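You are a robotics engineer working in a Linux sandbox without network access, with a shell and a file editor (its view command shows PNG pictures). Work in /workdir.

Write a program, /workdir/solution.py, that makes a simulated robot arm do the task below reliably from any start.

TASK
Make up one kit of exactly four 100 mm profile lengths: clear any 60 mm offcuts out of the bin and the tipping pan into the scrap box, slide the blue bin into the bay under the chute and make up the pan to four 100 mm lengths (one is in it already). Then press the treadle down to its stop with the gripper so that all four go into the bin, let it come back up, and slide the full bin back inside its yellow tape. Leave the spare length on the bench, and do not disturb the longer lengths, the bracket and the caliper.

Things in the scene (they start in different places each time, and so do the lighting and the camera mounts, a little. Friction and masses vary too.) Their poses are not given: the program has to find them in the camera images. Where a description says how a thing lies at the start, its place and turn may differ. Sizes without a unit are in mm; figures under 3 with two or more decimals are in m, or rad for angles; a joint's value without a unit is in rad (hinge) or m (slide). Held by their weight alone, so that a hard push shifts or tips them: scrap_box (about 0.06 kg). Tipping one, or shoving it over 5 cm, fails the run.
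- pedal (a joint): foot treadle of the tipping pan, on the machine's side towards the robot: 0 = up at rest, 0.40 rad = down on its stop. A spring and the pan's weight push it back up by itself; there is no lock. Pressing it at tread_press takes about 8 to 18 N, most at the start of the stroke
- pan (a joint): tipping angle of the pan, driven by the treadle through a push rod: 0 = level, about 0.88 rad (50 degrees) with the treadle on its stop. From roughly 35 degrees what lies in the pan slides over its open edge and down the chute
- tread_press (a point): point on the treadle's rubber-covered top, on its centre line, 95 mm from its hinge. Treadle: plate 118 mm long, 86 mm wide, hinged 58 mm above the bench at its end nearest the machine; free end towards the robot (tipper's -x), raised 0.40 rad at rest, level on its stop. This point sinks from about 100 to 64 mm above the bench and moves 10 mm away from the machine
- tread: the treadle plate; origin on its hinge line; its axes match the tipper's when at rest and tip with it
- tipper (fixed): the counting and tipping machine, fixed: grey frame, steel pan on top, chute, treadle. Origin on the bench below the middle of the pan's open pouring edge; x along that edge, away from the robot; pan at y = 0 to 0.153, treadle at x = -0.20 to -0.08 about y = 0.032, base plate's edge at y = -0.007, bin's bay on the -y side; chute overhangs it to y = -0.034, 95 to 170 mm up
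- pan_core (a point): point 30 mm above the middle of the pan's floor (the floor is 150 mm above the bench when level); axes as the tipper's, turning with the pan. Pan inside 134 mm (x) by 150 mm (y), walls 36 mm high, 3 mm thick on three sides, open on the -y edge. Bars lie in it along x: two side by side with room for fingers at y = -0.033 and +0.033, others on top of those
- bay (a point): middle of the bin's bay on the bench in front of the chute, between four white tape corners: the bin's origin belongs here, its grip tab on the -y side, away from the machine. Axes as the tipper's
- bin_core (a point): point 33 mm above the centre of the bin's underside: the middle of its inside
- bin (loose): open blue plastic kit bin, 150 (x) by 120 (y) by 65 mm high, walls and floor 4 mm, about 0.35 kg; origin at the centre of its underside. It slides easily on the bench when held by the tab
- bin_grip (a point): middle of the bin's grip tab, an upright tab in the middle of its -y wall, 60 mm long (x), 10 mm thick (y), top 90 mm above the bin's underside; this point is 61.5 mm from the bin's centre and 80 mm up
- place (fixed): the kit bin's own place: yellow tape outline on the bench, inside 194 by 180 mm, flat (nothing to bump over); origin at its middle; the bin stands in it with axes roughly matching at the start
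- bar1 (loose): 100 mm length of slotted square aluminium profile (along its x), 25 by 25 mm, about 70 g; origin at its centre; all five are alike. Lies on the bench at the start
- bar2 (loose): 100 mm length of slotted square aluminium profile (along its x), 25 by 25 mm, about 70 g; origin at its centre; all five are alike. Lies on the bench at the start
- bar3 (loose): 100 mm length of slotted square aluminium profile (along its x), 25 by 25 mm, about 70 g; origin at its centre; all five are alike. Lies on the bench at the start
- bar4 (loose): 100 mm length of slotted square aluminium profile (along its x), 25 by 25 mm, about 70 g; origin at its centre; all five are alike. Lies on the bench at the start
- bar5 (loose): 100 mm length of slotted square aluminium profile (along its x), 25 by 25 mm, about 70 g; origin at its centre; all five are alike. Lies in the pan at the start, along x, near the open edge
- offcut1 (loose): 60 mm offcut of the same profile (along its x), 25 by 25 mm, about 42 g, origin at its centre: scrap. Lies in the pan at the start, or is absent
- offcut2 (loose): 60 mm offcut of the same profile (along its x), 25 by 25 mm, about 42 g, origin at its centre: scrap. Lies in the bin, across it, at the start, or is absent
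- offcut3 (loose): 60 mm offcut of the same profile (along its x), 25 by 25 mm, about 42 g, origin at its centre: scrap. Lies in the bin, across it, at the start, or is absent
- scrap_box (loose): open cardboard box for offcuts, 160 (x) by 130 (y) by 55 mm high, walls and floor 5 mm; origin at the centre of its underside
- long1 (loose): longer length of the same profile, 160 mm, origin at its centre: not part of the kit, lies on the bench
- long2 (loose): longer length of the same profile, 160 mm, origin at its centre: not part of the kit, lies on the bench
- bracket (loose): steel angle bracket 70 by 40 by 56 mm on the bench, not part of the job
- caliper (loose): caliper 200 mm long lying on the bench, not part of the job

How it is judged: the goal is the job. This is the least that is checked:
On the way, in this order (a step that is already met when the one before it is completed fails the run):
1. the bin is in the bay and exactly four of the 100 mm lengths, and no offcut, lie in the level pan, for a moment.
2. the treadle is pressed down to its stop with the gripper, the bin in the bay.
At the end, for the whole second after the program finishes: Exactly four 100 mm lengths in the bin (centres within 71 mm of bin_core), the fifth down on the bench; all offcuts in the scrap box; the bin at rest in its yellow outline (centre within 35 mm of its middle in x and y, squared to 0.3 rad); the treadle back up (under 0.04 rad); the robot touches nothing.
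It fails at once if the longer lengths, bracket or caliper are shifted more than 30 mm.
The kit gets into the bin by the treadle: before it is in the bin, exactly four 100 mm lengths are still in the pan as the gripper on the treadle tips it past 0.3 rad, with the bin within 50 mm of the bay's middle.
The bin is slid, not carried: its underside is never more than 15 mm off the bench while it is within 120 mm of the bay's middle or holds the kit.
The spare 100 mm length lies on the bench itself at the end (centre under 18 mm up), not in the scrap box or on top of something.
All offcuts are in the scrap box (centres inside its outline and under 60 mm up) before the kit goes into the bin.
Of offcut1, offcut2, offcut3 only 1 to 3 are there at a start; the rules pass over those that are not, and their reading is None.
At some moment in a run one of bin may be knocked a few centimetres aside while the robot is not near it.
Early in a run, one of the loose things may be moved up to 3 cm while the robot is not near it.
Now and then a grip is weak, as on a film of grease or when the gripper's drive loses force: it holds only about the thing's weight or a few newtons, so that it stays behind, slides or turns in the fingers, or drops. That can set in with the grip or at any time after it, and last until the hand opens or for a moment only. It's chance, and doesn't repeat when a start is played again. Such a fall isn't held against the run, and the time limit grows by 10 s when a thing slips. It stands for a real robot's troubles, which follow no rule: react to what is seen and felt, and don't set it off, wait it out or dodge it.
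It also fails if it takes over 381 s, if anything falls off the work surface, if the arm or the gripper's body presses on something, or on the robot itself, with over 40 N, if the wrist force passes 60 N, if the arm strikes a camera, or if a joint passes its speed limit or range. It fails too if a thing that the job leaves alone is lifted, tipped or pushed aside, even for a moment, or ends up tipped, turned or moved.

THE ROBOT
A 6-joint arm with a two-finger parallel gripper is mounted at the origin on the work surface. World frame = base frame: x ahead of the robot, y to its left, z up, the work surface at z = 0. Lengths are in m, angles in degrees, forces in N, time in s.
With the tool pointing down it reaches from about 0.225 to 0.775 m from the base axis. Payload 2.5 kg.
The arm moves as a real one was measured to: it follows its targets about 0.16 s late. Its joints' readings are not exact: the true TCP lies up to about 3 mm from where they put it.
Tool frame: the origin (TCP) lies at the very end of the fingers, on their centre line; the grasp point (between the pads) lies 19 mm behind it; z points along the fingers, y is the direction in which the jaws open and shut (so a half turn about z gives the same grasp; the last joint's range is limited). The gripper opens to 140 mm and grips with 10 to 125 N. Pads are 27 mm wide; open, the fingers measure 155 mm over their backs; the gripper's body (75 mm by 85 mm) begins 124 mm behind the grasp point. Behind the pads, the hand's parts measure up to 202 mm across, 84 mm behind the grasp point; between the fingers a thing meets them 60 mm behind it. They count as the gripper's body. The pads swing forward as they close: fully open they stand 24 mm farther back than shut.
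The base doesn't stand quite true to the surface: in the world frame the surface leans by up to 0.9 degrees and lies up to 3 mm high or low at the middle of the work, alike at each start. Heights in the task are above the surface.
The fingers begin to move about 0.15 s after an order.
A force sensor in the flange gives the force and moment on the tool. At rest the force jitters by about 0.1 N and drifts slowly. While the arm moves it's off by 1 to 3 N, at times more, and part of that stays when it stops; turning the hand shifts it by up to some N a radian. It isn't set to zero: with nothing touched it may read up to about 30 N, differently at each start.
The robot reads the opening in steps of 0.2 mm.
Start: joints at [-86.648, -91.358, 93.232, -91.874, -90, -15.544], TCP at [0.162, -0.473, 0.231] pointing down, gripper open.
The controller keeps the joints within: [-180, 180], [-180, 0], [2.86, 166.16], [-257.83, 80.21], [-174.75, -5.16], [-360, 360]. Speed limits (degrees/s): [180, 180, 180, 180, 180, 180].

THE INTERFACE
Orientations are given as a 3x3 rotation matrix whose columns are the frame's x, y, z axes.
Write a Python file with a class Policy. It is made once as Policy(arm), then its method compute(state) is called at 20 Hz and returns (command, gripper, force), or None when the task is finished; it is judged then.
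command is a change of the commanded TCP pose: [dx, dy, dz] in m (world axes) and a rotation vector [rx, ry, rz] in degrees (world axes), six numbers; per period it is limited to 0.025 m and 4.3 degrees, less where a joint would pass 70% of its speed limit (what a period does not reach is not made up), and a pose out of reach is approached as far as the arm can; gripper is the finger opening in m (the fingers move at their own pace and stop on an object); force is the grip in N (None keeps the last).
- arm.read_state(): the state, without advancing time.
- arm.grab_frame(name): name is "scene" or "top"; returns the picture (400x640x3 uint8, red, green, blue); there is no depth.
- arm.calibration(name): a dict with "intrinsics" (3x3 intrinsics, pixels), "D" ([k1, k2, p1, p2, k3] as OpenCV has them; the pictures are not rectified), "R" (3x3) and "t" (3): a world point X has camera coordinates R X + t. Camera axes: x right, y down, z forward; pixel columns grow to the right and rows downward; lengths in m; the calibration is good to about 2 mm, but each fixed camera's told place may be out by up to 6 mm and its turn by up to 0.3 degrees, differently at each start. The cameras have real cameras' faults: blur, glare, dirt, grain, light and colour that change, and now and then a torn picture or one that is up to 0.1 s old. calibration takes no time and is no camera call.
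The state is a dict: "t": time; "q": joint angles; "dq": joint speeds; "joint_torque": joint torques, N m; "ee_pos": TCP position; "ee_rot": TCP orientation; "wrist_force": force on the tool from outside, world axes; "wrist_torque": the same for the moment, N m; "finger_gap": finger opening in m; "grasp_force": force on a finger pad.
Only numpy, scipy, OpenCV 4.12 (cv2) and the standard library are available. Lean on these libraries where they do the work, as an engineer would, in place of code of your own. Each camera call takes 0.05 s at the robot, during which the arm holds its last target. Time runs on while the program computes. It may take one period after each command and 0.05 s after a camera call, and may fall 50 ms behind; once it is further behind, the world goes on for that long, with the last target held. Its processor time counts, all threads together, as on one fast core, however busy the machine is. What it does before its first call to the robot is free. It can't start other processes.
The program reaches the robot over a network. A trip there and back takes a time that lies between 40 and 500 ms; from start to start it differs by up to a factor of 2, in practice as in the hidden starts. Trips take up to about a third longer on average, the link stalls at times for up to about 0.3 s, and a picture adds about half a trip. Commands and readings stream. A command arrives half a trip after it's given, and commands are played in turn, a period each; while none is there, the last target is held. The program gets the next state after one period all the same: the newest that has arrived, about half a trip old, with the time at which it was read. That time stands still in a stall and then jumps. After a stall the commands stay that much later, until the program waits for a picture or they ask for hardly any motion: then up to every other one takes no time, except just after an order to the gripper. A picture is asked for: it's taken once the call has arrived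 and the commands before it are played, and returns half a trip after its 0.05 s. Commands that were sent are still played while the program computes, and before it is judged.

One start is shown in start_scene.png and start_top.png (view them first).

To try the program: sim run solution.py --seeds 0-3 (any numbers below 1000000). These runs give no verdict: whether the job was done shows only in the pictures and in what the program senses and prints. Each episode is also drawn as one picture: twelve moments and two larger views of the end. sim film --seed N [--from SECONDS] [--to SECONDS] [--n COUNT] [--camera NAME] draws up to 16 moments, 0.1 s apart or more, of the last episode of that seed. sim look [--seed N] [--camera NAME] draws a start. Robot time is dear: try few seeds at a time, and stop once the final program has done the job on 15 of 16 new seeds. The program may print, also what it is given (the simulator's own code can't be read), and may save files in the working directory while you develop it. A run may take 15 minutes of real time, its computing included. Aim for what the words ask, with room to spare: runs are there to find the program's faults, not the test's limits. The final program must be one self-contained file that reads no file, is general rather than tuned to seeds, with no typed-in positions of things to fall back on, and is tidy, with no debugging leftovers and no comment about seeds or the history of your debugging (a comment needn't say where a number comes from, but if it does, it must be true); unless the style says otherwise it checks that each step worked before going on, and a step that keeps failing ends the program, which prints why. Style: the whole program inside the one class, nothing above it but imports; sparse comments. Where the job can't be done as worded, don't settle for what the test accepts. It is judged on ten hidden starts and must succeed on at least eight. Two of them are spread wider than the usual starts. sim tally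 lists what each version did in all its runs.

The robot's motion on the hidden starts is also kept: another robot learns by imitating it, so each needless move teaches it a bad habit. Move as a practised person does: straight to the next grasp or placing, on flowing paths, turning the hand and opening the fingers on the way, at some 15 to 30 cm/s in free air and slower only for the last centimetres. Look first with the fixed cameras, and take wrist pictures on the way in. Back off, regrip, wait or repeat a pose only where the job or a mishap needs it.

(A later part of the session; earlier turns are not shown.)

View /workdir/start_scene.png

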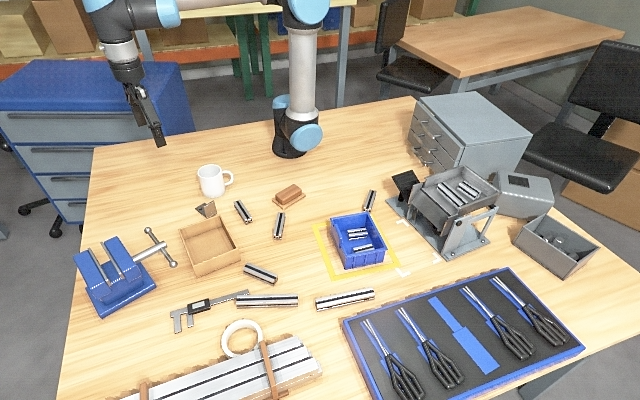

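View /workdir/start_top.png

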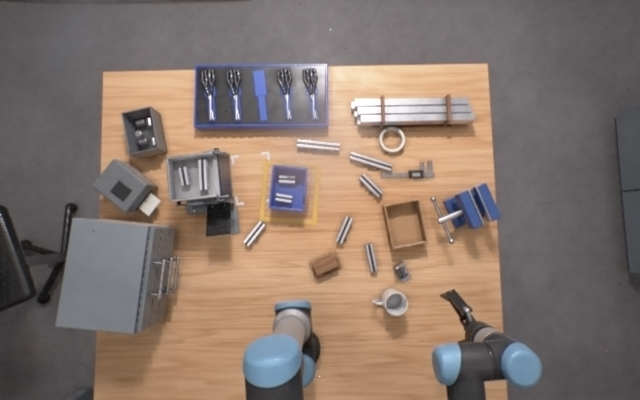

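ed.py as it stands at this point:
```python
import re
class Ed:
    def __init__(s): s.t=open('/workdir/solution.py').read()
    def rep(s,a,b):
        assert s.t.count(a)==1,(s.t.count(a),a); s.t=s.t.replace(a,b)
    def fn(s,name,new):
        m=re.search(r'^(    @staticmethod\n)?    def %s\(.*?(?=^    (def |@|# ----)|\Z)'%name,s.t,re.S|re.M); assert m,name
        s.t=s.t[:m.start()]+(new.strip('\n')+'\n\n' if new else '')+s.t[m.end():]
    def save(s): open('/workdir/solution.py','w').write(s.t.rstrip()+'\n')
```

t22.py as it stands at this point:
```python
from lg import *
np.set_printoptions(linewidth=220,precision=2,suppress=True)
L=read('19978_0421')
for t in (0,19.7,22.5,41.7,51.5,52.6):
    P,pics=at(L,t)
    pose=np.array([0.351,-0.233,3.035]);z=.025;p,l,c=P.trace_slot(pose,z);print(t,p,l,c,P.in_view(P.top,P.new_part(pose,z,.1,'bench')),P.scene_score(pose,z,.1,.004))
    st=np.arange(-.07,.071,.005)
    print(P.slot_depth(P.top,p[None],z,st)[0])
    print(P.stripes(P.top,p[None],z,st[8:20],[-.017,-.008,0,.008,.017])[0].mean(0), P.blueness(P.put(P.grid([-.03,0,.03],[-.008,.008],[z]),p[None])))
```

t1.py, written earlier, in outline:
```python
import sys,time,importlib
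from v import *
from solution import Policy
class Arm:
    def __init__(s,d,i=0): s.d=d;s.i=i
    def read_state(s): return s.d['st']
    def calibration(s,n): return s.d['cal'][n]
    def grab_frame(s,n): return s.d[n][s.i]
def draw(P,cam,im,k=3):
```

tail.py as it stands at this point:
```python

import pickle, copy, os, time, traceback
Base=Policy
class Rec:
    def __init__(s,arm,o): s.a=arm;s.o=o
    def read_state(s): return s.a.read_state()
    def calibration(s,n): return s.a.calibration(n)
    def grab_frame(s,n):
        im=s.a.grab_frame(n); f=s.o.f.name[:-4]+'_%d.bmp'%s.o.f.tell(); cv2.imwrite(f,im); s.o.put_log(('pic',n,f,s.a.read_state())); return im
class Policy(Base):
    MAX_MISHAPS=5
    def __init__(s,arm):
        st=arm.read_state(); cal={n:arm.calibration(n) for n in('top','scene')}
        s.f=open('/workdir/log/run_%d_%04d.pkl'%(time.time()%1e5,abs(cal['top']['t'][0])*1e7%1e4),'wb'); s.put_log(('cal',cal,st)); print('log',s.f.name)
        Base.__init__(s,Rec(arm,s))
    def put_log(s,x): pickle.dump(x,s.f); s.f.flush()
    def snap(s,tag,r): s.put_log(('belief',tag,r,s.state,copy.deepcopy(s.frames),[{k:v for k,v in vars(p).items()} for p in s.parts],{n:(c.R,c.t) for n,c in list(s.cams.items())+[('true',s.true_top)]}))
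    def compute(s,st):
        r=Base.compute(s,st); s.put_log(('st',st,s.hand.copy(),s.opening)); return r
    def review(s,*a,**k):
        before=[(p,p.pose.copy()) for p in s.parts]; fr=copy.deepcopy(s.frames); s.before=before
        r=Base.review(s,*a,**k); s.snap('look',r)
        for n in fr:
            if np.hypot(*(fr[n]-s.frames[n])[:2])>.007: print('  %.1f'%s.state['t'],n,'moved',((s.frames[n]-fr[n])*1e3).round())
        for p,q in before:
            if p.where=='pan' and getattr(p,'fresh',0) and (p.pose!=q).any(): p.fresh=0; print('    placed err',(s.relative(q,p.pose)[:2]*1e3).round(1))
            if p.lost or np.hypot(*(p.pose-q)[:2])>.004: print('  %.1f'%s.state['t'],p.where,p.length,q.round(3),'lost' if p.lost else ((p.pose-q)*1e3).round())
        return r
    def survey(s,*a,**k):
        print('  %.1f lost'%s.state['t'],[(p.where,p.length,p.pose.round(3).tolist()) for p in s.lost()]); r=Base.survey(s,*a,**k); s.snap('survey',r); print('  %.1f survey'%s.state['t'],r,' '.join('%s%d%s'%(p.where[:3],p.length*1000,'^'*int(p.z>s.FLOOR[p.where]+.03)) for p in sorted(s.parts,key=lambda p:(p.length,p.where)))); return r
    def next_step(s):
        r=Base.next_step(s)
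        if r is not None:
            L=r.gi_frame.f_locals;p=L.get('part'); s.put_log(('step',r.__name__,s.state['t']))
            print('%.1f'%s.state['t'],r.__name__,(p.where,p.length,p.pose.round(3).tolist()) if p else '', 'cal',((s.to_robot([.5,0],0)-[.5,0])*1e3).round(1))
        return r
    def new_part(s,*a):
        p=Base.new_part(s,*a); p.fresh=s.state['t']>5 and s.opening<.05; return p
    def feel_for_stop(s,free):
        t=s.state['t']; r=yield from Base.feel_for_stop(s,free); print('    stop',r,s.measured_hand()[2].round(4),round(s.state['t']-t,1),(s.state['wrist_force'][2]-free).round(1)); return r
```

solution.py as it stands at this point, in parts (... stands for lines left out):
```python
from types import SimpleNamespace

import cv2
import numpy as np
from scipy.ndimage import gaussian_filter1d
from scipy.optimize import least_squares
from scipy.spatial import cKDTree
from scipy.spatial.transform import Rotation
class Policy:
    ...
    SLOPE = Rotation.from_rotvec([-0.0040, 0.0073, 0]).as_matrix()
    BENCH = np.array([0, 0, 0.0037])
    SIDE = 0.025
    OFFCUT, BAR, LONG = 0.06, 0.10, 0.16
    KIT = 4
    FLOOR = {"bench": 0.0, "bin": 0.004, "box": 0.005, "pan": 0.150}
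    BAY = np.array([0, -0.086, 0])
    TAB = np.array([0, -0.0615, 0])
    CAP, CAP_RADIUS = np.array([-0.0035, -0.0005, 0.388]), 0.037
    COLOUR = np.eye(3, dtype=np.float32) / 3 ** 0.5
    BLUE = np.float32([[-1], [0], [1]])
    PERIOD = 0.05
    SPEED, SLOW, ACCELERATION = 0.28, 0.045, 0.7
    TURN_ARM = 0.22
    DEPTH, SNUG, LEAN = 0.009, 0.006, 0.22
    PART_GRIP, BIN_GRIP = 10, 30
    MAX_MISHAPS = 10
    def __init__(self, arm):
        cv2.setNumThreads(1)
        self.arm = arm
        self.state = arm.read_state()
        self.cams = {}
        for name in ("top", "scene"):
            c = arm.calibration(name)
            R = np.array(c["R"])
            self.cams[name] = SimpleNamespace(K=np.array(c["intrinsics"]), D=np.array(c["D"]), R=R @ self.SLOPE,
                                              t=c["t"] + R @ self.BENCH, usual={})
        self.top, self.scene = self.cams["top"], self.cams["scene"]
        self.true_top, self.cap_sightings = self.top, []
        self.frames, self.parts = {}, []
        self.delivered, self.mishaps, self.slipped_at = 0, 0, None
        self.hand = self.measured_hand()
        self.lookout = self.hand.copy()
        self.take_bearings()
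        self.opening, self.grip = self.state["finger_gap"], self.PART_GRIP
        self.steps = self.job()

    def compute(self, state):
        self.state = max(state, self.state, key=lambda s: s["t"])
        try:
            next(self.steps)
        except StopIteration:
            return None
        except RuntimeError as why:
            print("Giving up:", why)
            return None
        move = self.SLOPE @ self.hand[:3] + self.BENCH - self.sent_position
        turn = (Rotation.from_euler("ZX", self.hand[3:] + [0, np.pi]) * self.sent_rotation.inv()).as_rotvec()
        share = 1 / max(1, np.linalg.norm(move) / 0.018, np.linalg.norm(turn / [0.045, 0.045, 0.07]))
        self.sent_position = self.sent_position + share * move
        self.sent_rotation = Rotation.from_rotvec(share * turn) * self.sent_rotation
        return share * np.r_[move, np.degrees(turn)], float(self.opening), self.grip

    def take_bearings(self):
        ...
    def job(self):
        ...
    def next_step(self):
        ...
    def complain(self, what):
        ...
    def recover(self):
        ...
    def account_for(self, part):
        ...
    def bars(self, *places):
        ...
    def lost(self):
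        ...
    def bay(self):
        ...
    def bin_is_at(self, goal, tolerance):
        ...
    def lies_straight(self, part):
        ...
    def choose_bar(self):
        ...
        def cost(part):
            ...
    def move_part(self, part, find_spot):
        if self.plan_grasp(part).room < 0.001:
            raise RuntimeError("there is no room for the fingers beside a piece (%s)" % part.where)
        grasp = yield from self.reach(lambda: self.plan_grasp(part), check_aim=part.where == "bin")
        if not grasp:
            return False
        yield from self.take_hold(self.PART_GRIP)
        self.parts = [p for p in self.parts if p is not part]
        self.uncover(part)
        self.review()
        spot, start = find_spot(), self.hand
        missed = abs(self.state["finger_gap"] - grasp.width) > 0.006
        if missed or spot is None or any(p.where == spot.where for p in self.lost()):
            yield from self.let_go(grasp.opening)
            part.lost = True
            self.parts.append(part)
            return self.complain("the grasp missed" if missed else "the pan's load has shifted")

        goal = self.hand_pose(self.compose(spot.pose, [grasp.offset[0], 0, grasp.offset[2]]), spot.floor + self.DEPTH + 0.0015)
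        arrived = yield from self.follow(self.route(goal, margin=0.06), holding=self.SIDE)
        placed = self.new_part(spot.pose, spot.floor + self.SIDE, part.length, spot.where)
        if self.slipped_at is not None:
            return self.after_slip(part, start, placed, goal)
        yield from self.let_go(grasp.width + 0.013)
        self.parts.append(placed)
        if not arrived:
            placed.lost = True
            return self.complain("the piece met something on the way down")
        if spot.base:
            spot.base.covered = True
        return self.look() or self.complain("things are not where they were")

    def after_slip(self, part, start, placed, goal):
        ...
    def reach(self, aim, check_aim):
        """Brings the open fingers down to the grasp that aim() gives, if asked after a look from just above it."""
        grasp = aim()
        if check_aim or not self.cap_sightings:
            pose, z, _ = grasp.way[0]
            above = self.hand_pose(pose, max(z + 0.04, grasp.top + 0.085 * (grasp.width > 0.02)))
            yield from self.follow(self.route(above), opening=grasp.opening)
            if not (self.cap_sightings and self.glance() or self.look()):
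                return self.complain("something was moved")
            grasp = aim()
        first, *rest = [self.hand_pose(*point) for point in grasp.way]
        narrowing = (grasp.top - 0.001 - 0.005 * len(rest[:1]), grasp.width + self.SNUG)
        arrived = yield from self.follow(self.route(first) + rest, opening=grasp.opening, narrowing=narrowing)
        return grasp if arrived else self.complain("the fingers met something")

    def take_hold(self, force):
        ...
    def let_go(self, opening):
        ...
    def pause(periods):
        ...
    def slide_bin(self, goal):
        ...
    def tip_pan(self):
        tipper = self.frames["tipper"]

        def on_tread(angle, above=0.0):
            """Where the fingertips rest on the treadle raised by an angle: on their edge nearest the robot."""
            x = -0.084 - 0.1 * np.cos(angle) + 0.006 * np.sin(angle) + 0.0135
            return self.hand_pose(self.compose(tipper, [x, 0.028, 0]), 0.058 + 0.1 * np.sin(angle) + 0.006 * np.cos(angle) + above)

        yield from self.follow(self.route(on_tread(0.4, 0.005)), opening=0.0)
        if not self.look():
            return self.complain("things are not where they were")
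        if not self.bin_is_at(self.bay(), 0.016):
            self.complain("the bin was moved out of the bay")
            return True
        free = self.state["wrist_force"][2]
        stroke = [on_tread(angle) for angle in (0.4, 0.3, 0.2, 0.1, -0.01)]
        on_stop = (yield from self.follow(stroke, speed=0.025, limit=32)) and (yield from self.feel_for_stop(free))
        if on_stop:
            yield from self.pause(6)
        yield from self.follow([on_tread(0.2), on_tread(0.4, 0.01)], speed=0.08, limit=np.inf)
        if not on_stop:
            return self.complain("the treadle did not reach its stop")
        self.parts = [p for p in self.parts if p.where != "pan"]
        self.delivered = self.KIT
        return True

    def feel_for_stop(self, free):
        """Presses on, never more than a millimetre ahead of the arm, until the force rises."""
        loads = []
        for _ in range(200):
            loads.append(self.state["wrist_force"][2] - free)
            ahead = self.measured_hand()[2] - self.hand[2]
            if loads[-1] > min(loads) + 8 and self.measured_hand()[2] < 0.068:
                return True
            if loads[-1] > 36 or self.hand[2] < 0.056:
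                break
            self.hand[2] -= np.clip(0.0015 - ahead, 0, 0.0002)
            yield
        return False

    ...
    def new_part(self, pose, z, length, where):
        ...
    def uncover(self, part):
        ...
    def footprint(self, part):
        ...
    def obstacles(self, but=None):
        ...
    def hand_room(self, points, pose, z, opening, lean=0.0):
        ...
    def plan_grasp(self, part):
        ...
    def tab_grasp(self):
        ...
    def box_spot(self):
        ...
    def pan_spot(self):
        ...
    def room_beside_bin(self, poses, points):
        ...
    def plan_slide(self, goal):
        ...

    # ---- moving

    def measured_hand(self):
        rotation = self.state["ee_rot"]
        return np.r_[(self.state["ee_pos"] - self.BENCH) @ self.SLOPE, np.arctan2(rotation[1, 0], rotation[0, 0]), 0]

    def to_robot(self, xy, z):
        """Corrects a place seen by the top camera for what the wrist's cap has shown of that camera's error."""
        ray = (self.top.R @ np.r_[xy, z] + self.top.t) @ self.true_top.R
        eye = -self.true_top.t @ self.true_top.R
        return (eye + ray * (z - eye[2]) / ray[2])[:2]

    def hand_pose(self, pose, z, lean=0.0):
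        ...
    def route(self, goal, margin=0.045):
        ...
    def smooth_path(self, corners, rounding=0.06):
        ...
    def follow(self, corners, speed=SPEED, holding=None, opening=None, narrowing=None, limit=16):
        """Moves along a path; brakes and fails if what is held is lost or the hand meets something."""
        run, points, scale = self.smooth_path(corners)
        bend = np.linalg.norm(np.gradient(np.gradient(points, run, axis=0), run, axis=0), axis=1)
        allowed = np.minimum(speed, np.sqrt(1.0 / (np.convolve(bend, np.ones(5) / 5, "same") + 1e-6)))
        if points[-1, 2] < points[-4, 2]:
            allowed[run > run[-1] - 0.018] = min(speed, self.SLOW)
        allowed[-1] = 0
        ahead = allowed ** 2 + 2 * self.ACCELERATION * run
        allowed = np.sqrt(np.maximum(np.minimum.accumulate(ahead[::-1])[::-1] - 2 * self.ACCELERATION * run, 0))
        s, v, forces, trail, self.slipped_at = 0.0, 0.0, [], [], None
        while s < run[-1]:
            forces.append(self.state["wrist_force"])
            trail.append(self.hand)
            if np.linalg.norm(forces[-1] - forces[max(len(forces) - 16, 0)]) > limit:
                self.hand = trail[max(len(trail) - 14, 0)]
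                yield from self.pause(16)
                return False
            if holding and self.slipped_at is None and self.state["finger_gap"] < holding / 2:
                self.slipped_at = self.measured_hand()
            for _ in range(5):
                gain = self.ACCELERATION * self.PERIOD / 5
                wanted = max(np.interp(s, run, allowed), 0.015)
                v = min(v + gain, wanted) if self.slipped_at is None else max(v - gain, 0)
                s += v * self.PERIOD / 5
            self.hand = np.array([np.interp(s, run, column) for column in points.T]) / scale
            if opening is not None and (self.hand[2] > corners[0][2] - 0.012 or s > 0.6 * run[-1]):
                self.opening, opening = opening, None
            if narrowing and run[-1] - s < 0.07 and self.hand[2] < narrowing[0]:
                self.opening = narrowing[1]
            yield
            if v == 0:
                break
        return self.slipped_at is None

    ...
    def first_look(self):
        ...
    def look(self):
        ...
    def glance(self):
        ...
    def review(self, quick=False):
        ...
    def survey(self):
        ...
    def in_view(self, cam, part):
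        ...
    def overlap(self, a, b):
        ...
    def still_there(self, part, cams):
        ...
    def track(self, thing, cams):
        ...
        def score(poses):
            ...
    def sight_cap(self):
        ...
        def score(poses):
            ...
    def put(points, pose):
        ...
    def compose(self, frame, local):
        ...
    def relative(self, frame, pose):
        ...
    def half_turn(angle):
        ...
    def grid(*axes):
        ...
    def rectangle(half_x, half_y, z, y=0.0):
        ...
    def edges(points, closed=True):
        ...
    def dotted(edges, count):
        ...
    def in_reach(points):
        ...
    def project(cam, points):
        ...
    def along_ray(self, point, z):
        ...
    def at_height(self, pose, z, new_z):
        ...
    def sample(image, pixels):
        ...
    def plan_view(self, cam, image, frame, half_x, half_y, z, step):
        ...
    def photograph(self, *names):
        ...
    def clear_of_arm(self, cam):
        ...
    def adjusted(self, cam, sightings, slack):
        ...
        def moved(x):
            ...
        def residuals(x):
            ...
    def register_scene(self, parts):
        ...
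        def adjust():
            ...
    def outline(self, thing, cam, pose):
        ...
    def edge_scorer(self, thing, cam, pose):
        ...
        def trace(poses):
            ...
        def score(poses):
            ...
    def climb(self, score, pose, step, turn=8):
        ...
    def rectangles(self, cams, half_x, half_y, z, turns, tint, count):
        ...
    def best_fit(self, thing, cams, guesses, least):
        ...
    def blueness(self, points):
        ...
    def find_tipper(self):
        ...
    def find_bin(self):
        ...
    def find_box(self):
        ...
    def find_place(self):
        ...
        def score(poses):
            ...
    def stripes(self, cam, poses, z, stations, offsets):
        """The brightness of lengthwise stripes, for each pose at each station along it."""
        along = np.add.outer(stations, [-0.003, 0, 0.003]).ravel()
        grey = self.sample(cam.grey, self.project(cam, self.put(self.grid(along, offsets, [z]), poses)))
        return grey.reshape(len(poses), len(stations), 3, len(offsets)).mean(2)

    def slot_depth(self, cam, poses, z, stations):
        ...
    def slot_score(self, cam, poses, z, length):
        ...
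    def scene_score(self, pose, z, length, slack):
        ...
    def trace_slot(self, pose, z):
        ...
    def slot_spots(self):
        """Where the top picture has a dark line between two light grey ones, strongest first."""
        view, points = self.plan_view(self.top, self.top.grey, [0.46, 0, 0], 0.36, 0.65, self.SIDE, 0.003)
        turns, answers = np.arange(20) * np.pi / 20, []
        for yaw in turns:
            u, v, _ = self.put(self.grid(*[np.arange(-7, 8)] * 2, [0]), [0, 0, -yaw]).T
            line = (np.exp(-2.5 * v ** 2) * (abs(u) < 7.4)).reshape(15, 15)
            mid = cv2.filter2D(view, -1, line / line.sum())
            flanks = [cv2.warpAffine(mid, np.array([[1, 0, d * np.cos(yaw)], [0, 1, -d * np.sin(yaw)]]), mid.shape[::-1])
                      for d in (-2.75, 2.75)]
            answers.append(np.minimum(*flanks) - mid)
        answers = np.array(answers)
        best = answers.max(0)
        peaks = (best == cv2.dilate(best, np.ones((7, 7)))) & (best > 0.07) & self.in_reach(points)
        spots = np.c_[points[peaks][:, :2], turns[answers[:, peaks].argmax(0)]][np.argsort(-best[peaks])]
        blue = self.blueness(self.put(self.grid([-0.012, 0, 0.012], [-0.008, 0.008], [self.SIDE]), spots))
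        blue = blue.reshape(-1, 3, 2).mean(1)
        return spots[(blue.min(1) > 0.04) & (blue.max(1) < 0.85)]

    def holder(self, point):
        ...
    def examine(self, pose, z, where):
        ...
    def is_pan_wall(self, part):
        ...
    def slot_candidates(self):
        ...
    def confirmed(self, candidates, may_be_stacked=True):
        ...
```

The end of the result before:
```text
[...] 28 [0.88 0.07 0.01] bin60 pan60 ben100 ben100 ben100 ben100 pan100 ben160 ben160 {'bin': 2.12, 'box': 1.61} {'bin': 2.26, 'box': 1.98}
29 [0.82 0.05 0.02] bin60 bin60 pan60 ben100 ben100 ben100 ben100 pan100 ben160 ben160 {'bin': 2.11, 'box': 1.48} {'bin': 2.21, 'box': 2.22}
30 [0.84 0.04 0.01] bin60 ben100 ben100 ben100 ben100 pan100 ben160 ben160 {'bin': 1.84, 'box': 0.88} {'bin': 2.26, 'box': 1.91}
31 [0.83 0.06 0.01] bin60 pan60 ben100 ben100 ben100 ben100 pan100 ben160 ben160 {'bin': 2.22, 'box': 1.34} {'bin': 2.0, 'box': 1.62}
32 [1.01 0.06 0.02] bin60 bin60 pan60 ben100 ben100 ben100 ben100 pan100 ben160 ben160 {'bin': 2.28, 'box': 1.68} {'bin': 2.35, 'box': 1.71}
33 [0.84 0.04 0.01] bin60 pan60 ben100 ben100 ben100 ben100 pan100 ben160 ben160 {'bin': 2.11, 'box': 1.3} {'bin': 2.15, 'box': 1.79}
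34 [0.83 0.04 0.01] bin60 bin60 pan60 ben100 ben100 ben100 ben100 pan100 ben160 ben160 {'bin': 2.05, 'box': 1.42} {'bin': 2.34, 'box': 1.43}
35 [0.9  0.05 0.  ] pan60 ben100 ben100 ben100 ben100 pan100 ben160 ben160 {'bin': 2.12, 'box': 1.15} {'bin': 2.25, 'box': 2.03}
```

```bash
cd /workdir && cat > e24.py <<'EOF'
from ed import Ed
e=Ed()
e.rep('''from types import SimpleNamespace
''','''from collections import deque
from types import SimpleNamespace
''')
e.rep('''        self.steps = self.job()
''','''        self.forces = deque(maxlen=300)
        self.steps = self.job()
''')
e.rep('''key=lambda s: s["t"])
''','''key=lambda s: s["t"])
        self.forces.append(self.state["wrist_force"])
''')
e.rep('''        s, v, forces, trail, self.slipped_at = 0.0, 0.0, [], [], None
        while s < run[-1]:
            forces.append(self.state["wrist_force"])
            trail.append(self.hand)
            if np.linalg.norm(forces[-1] - forces[max(len(forces) - 16, 0)]) > limit:
''','''        s, v, trail, self.slipped_at = 0.0, 0.0, [], None
        while s < run[-1]:
            trail.append(self.hand)
            rise = self.forces[-1] - self.forces[-min(len(trail), 16)]
            if np.linalg.norm(rise) > limit and np.linalg.norm(self.load()) > 0.7 * limit:
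''')
e.rep('''    def to_robot(self, xy, z):''','''    def load(self):
        """The force on the hand, less what the sensor mostly reads."""
        return self.forces[-1] - np.median(self.forces, axis=0)

    def to_robot(self, xy, z):''')
e.rep('''        goal = self.hand_pose(self.compose(spot.pose, [grasp.offset[0], 0, grasp.offset[2]]), spot.floor + self.DEPTH + 0.0015)
''','''        goal = self.hand_pose(spot.pose + [0, 0, grasp.offset[2]], spot.floor + self.DEPTH + 0.0015)
        off_centre = grasp.offset[0] * np.cos(start[3] - part.pose[2])
        goal[:2] += off_centre * np.array([np.cos(goal[3]), np.sin(goal[3])])
''')
e.rep('''            yield from self.follow(self.route(above), opening=grasp.opening)
''','''            if not (yield from self.follow(self.route(above), opening=grasp.opening)):
                return self.complain("the hand met something")
''')
e.rep('''        yield from self.follow(self.route(on_tread(0.4, 0.005)), opening=0.0)
        if not self.look():
            return self.complain("things are not where they were")
        if not self.bin_is_at(self.bay(), 0.016):
            self.complain("the bin was moved out of the bay")
            return True
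        free = self.state["wrist_force"][2]
        stroke = [on_tread(angle) for angle in (0.4, 0.3, 0.2, 0.1, -0.01)]
        on_stop = (yield from self.follow(stroke, speed=0.025, limit=32)) and (yield from self.feel_for_stop(free))
''','''        if not (yield from self.follow(self.route(on_tread(0.4, 0.012)) + [on_tread(0.32)], opening=0.0, limit=32)):
            return self.complain("the hand met something")
        if not self.bin_is_in_bay():
            self.complain("the bin was moved out of the bay")
            yield from self.follow([on_tread(0.4, 0.01)], speed=0.08, limit=np.inf)
            return self.look()
        stroke = [on_tread(angle) for angle in (0.2, 0.1, -0.01)]
        on_stop = (yield from self.follow(stroke, speed=0.025, limit=24)) and (yield from self.feel_for_stop())
''')
e.rep('''    def feel_for_stop(self, free):''','''    def bin_is_in_bay(self):
        """A last look before anything slides; a second one if the bin seems to have shifted."""
        for names, tolerance in ((["scene"], 0.007), (["scene", "top"], 0.016)):
            self.photograph(*names)
            self.track("bin", [self.cams[name] for name in names])
            if self.bin_is_at(self.bay(), tolerance):
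                return True
        return False

    def feel_for_stop(self):''')
e.rep('''loads.append(self.state["wrist_force"][2] - free)''','''loads.append(self.load()[2])''')
e.rep('''        return grey.reshape(len(poses), len(stations), 3, len(offsets)).mean(2)
''','''        grey = grey.reshape(len(poses), len(stations), 3, len(offsets)).mean(2)
        return grey * self.glare(grey.min(2, keepdims=True))

    @staticmethod
    def glare(darkest):
        """How much glare has flattened the contrast where even the darkest part is this bright."""
        return np.interp(darkest, [5.25, 5.5], [1, 2.5])
''')
e.rep('''answers.append(np.minimum(*flanks) - mid)''','''answers.append((np.minimum(*flanks) - mid) * boost)''')
e.rep('''        turns, answers = np.arange(20) * np.pi / 20, []
''','''        turns, answers, boost = np.arange(20) * np.pi / 20, [], self.glare(view)
''')
e.save()
s=open('tail.py').read()
s=s.replace("feel_for_stop(s,free)","feel_for_stop(s)").replace("(s.state['wrist_force'][2]-free)","s.load()[2]")
s+='''    def bin_is_in_bay(s):
        r=Base.bin_is_in_bay(s); s.snap('bay',r); print('    bay',r,(s.relative(s.bay(),s.frames['bin'])*1e3).round()); return r
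'''
open('tail.py','w').write(s)
EOF
python3 e24.py; export OPENBLAS_NUM_THREADS=1; python3 t22.py | grep True;  python3 t1.py 0 36 | grep -v '^    ' | cut -c1-110
```

```text
0 [ 0.35 -0.23  3.04] 0.09600000000000009 0.29476974380240684 True 2.771357681662806
19.7 [ 0.35 -0.23  3.03] 0.10000000000000009 0.27196902511959564 True 2.5151606246033684
22.5 [ 0.35 -0.23  3.03] 0.10000000000000009 0.31886820053725806 True 2.76168779768582
41.7 [ 0.35 -0.23  3.02] 0.10000000000000009 0.25534486562883085 True 2.560059825414643
51.5 [ 0.35 -0.23  3.03] 0.10000000000000009 0.2638976389880199 True 2.7684613278921977
52.6 [ 0.35 -0.23  3.03] 0.10000000000000009 0.22112139430455446 True 2.771787777495913
0 [0.88 0.05 0.01] bin60 bin60 pan60 ben100 ben100 ben100 ben100 pan100 ben160 ben160 {'bin': 1.94, 'box': 1.0
1 [0.86 0.05 0.  ] pan60 ben100 ben100 ben100 ben100 pan100 ben160 ben160 {'bin': 2.16, 'box': 0.99} {'bin': 1
2 [0.98 0.06 0.01] bin60 pan60 ben100 ben100 ben100 ben100 pan100 ben160 ben160 {'bin': 2.17, 'box': 1.31} {'b
3 [1.06 0.06 0.01] bin60 pan60 ben100 ben100 ben100 ben100 pan100 ben160 ben160 {'bin': 2.24, 'box': 1.31} {'b
4 [1.   0.08 0.01] bin60 ben100 ben100 ben100 ben100 pan100 ben160 ben160 {'bin': 2.23, 'box': 1.57} {'bin': 2
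5 [2.28 0.05 0.01] bin60 bin60 ben100 ben100 ben100 ben100 pan100 ben160 ben160 {'bin': 2.07, 'box': 0.93} {'b
6 [2.01 0.09 0.03] bin60 bin60 pan60 ben100 ben100 ben100 ben100 pan100 ben160 ben160 {'bin': 2.21, 'box': 1.4
7 [1.08 0.08 0.03] bin60 bin60 pan60 ben100 ben100 ben100 ben100 pan100 ben160 ben160 {'bin': 2.21, 'box': 1.5
8 [1.41 0.08 0.02] bin60 bin60 ben100 ben100 ben100 ben100 pan100 ben160 ben160 {'bin': 2.12, 'box': 1.72} {'b
9 [1.59 0.06 0.01] bin60 ben100 ben100 ben100 ben100 pan100 ben160 ben160 {'bin': 2.18, 'box': 1.25} {'bin': 2
10 [1.21 0.08 0.02] bin60 bin60 ben100 ben100 ben100 ben100 pan100 ben160 ben160 {'bin': 2.23, 'box': 1.59} {'
11 [1.18 0.08 0.02] bin60 bin60 ben100 ben100 ben100 ben100 pan100 ben160 ben160 {'bin': 1.68, 'box': 0.94} {'
12 [1.27 0.09 0.01] bin60 ben100 ben100 ben100 ben100 pan100 ben160 ben160 {'bin': 2.13, 'box': 1.51} {'bin': 
13 [1.27 0.08 0.03] bin60 bin60 pan60 ben100 ben100 ben100 ben100 pan100 ben160 ben160 {'bin': 1.91, 'box': 1.
14 [1.3  0.07 0.02] bin60 bin60 ben100 ben100 ben100 ben100 pan100 ben160 ben160 {'bin': 2.19, 'box': 1.24} {'
15 [1.28 0.09 0.02] bin60 bin60 pan60 ben100 ben100 ben100 ben100 pan100 ben160 ben160 {'bin': 2.24, 'box': 1.
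16 [1.16 0.1  0.02] bin60 bin60 pan60 ben100 ben100 ben100 ben100 pan100 ben160 ben160 {'bin': 2.26, 'box': 1.
17 [1.22 0.06 0.01] pan60 ben100 ben100 ben100 ben100 pan100 ben160 ben160 {'bin': 2.08, 'box': 1.74} {'bin': 
18 [1.37 0.07 0.01] bin60 pan60 ben100 ben100 ben100 ben100 pan100 ben160 ben160 {'bin': 2.16, 'box': 1.39} {'
19 [1.25 0.71 0.01] bin60 pan60 ben100 ben100 ben100 ben100 pan100 ben160 ben160 {'bin': 2.09, 'box': 1.4} {'b
20 [1.26 0.06 0.  ] pan60 ben100 ben100 ben100 ben100 pan100 ben160 ben160 {'bin': 2.09, 'box': 1.2} {'bin': 2
21 [1.17 0.07 0.02] bin60 bin60 pan60 ben100 ben100 ben100 ben100 pan100 ben160 ben160 {'bin': 2.17, 'box': 1.
22 [1.19 0.07 0.  ] pan60 ben100 ben100 ben100 ben100 pan100 ben160 ben160 {'bin': 2.24, 'box': 1.14} {'bin': 
23 [1.15 0.08 0.01] bin60 ben100 ben100 ben100 ben100 pan100 ben160 ben160 {'bin': 2.08, 'box': 1.52} {'bin': 
24 [1.26 0.07 0.01] bin60 ben100 ben100 ben100 ben100 pan100 ben160 ben160 {'bin': 2.12, 'box': 1.35} {'bin': 
25 [1.19 0.09 0.03] bin60 bin60 pan60 ben100 ben100 ben100 ben100 pan100 ben160 ben160 {'bin': 2.03, 'box': 1.
26 [1.02 0.06 0.01] bin60 pan60 ben100 ben100 ben100 ben100 pan100 ben160 ben160 {'bin': 2.2, 'box': 1.34} {'b
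27 [1.17 0.07 0.01] pan60 ben100 ben100 ben100 ben100 pan100 ben160 ben160 {'bin': 2.22, 'box': 1.38} {'bin': 
28 [1.27 0.08 0.02] bin60 pan60 ben100 ben100 ben100 ben100 pan100 ben160 ben160 {'bin': 2.12, 'box': 1.61} {'
29 [1.26 0.09 0.02] bin60 bin60 pan60 ben100 ben100 ben100 ben100 pan100 ben160 ben160 {'bin': 2.11, 'box': 1.
30 [1.09 0.19 0.01] bin60 ben100 ben100 ben100 ben100 pan100 ben160 ben160 {'bin': 1.84, 'box': 0.88} {'bin': 
31 [2.04 0.06 0.01] bin60 pan60 ben100 ben100 ben100 ben100 pan100 ben160 ben160 {'bin': 2.22, 'box': 1.34} {'
32 [1.02 0.07 0.02] bin60 bin60 pan60 ben100 ben100 ben100 ben100 pan100 ben160 ben160 {'bin': 2.28, 'box': 1.
33 [1.11 0.06 0.01] bin60 pan60 ben100 ben100 ben100 ben100 pan100 ben160 ben160 {'bin': 2.11, 'box': 1.3} {'b
34 [1.03 0.06 0.02] bin60 bin60 pan60 ben100 ben100 ben100 ben100 pan100 ben160 ben160 {'bin': 2.05, 'box': 1.
35 [0.95 0.05 0.  ] pan60 ben100 ben100 ben100 ben100 pan100 ben160 ben160 {'bin': 2.12, 'box': 1.15} {'bin':
```

```bash
cd /workdir && export OPENBLAS_NUM_THREADS=1; cat > t23.py <<'EOF'
from t1 import *
ims=[]
for k in map(int,sys.argv[1:]):
    d=load(k);a=Arm(d);n=[0];g=a.grab_frame
    def gf(x): n[0]+=1;return g(x)
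    a.grab_frame=gf
    P=Policy(a);P.first_look();print(k,n,[ (p.where,p.length) for p in P.lost()])
    ims+=[draw(P,P.top,d['top'][0],3)[300:960,380:1400],draw(P,P.scene,d['scene'][0],3)[330:990,420:1440]]
cv2.imwrite('pics/a.png',grid(ims,2))
EOF
python3 t23.py 5 6 31; python3 t23.py 19 30 31
```

View /workdir/pics/a.png

```text
5 [2] []
6 [2] []
31 [2] []
19 [2] [('bin', 0.06)]
30 [2] []
31 [2] []
```

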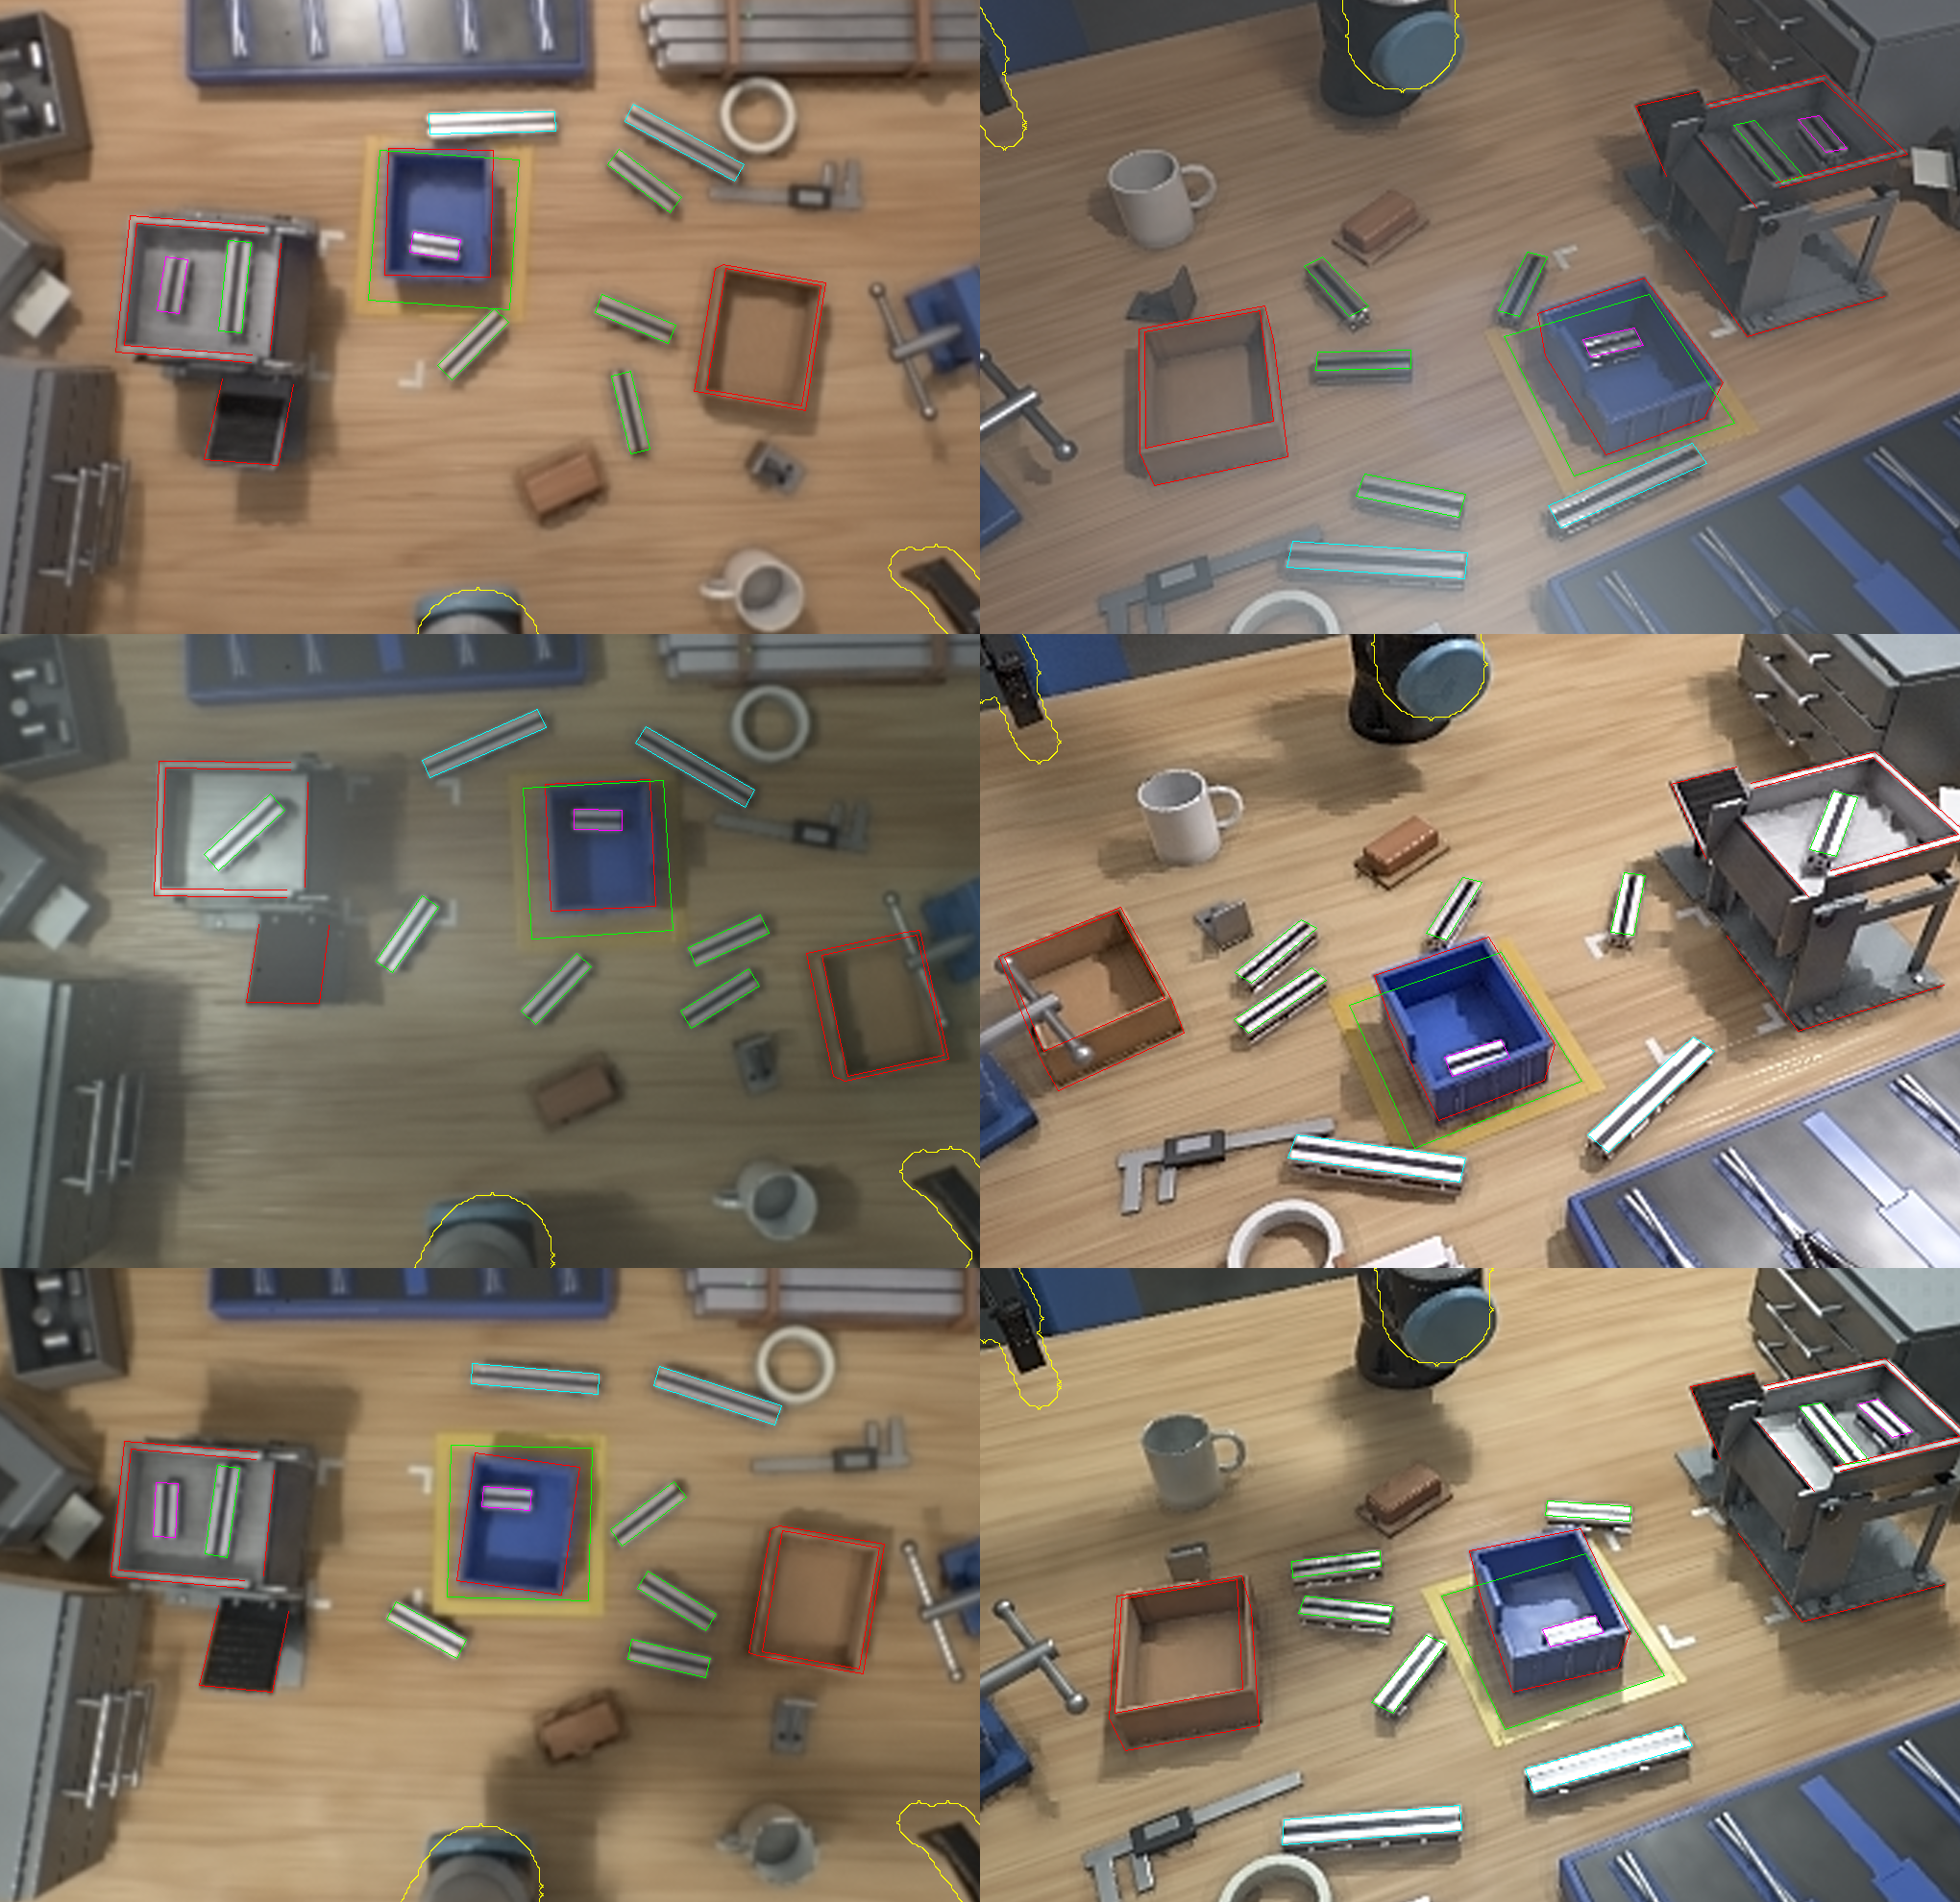

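```bash
cd /workdir && export OPENBLAS_NUM_THREADS=1; grep -c "def bin_is_in_bay\|def glare\|def load" solution.py; cat > t24.py <<'EOF'
from t1 import *
np.set_printoptions(precision=2,suppress=True,linewidth=200)
for k in range(36):
    d=load(k);a=Arm(d);P=Policy(a);P.review=lambda **k:1;P.first_look();b=P.frames['bin'];a.i=1;P.photograph('top','scene')
    out=[k]
    for cam in (P.scene,P.top):
        s,_=P.edge_scorer('bin',cam,b);f,v=P.climb(s,b,.002)
        out+=[((f-b)*1e3).round(0),(s(b+np.array([[0,0,0],[.008,0,0],[-.008,0,0],[0,.008,0],[0,-.008,0]]))/v)]
    print(*out)
EOF
python3 t24.py
```

```text
3
0 [ -1.   2. -24.] [0.99 0.87 0.91 0.88 0.74] [ 0.  0. -8.] [1.   0.9  0.93 0.92 0.9 ]
1 [ -0.   0. -24.] [1.   0.88 0.9  0.88 0.88] [0. 0. 0.] [1.   0.91 0.93 0.91 0.89]
2 [3. 3. 4.] [0.94 0.95 0.74 0.9  0.53] [ 0.  1. -4.] [1.   0.93 0.9  0.91 0.87]
3 [  1.   4. -20.] [0.96 0.9  0.82 0.96 0.68] [0. 0. 0.] [1.   0.93 0.92 0.93 0.9 ]
4 [  0.   1. -12.] [1.   0.92 0.89 0.87 0.82] [0. 0. 0.] [1.   0.92 0.93 0.92 0.91]
5 [ -0.   3. -44.] [0.98 0.88 0.88 0.94 0.79] [0. 0. 0.] [1.   0.92 0.93 0.91 0.9 ]
6 [ -0.   1. -28.] [1.   0.91 0.92 0.94 0.87] [-0.  1.  4.] [1.   0.91 0.93 0.92 0.9 ]
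7 [ 4.  3. -4.] [0.94 0.95 0.75 0.91 0.64] [0. 0. 0.] [1.   0.94 0.92 0.92 0.88]
8 [  1.   0. -12.] [1.   0.91 0.89 0.86 0.85] [0. 0. 0.] [1.   0.92 0.93 0.91 0.94]
9 [  1.   2. -20.] [0.98 0.89 0.86 0.89 0.72] [0. 0. 0.] [1.   0.93 0.93 0.92 0.89]
10 [ -2.   2. -32.] [0.98 0.83 0.92 0.91 0.79] [0. 0. 0.] [1.   0.91 0.94 0.92 0.92]
11 [-1.  0.  0.] [1.   0.91 0.93 0.84 0.84] [0. 0. 8.] [1.   0.91 0.92 0.91 0.92]
12 [ 5. -3. -4.] [0.96 0.95 0.78 0.74 0.89] [  0.   1. -12.] [1.   0.93 0.91 0.9  0.92]
13 [ 4. -3. 12.] [0.96 0.96 0.78 0.7  0.88] [0. 0. 0.] [1.   0.94 0.92 0.91 0.93]
14 [ -0.   1. -32.] [0.99 0.89 0.89 0.91 0.83] [ 0. -1. -4.] [1.   0.91 0.92 0.9  0.9 ]
15 [ 1. -4.  8.] [0.97 0.89 0.9  0.72 0.95] [0. 0. 4.] [1.   0.92 0.92 0.9  0.92]
16 [  3.   0. -20.] [0.98 0.96 0.81 0.85 0.79] [0. 0. 0.] [1.   0.93 0.92 0.91 0.9 ]
17 [  0.   1. -28.] [0.99 0.91 0.89 0.89 0.82] [ 0.  0. -8.] [1.   0.93 0.94 0.91 0.92]
18 [  1.  -3. -12.] [0.98 0.9  0.87 0.77 0.93] [ 0. -1. -4.] [1.   0.92 0.92 0.89 0.93]
19 [ 6.  1. -8.] [0.91 0.99 0.68 0.87 0.69] [ 0.  0. -4.] [1.   0.94 0.9  0.92 0.89]
20 [ 4.  4. -8.] [0.91 0.94 0.71 0.93 0.57] [0. 0. 4.] [1.   0.94 0.92 0.93 0.9 ]
21 [ 4. -4. -4.] [0.95 0.93 0.76 0.7  0.91] [0. 0. 0.] [1.   0.93 0.92 0.89 0.92]
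22 [-1.  3.  4.] [0.98 0.89 0.87 0.91 0.71] [0. 1. 4.] [1.   0.91 0.92 0.94 0.89]
23 [ 4. -2. -8.] [0.98 0.96 0.81 0.78 0.87] [0. 0. 4.] [1.   0.94 0.9  0.9  0.93]
24 [-0.  3.  0.] [0.99 0.87 0.88 0.94 0.8 ] [ 0.  0. 24.] [1.   0.92 0.94 0.91 0.91]
25 [ 4. -3.  4.] [0.96 0.95 0.78 0.74 0.89] [0. 0. 0.] [1.   0.94 0.92 0.9  0.93]
26 [ 5. -1. 20.] [0.97 0.98 0.78 0.79 0.75] [ 0.  0. -4.] [1.   0.96 0.92 0.92 0.9 ]
27 [  3.   4. -12.] [0.94 0.92 0.77 0.96 0.62] [ 0. -1. -4.] [1.   0.93 0.91 0.92 0.9 ]
28 [ 1. -3. -4.] [0.98 0.89 0.83 0.68 0.91] [ 0.  1. -8.] [1.   0.93 0.91 0.91 0.93]
29 [  1.   0. -32.] [0.99 0.93 0.9  0.91 0.88] [0. 0. 0.] [1.   0.91 0.95 0.91 0.93]
30 [ 1.  5. -4.] [0.95 0.91 0.83 0.96 0.66] [0. 1. 4.] [1.   0.91 0.91 0.93 0.88]
31 [  1.   2. -32.] [0.98 0.92 0.87 0.94 0.79] [0. 1. 4.] [1.   0.92 0.93 0.93 0.89]
32 [ 3. -2.  0.] [0.98 0.95 0.81 0.78 0.88] [0. 0. 0.] [1.   0.93 0.92 0.9  0.92]
33 [ -1.  -2. -12.] [0.99 0.87 0.92 0.79 0.91] [-0. -1.  0.] [1.   0.91 0.96 0.9  0.93]
34 [3. 2. 0.] [0.97 0.96 0.79 0.9  0.77] [0. 0. 0.] [1.   0.95 0.92 0.9  0.91]
35 [ -1.   5. -36.] [0.96 0.85 0.87 0.98 0.75] [-1.  0.  0.] [1.   0.91 0.94 0.91 0.9 ]
```

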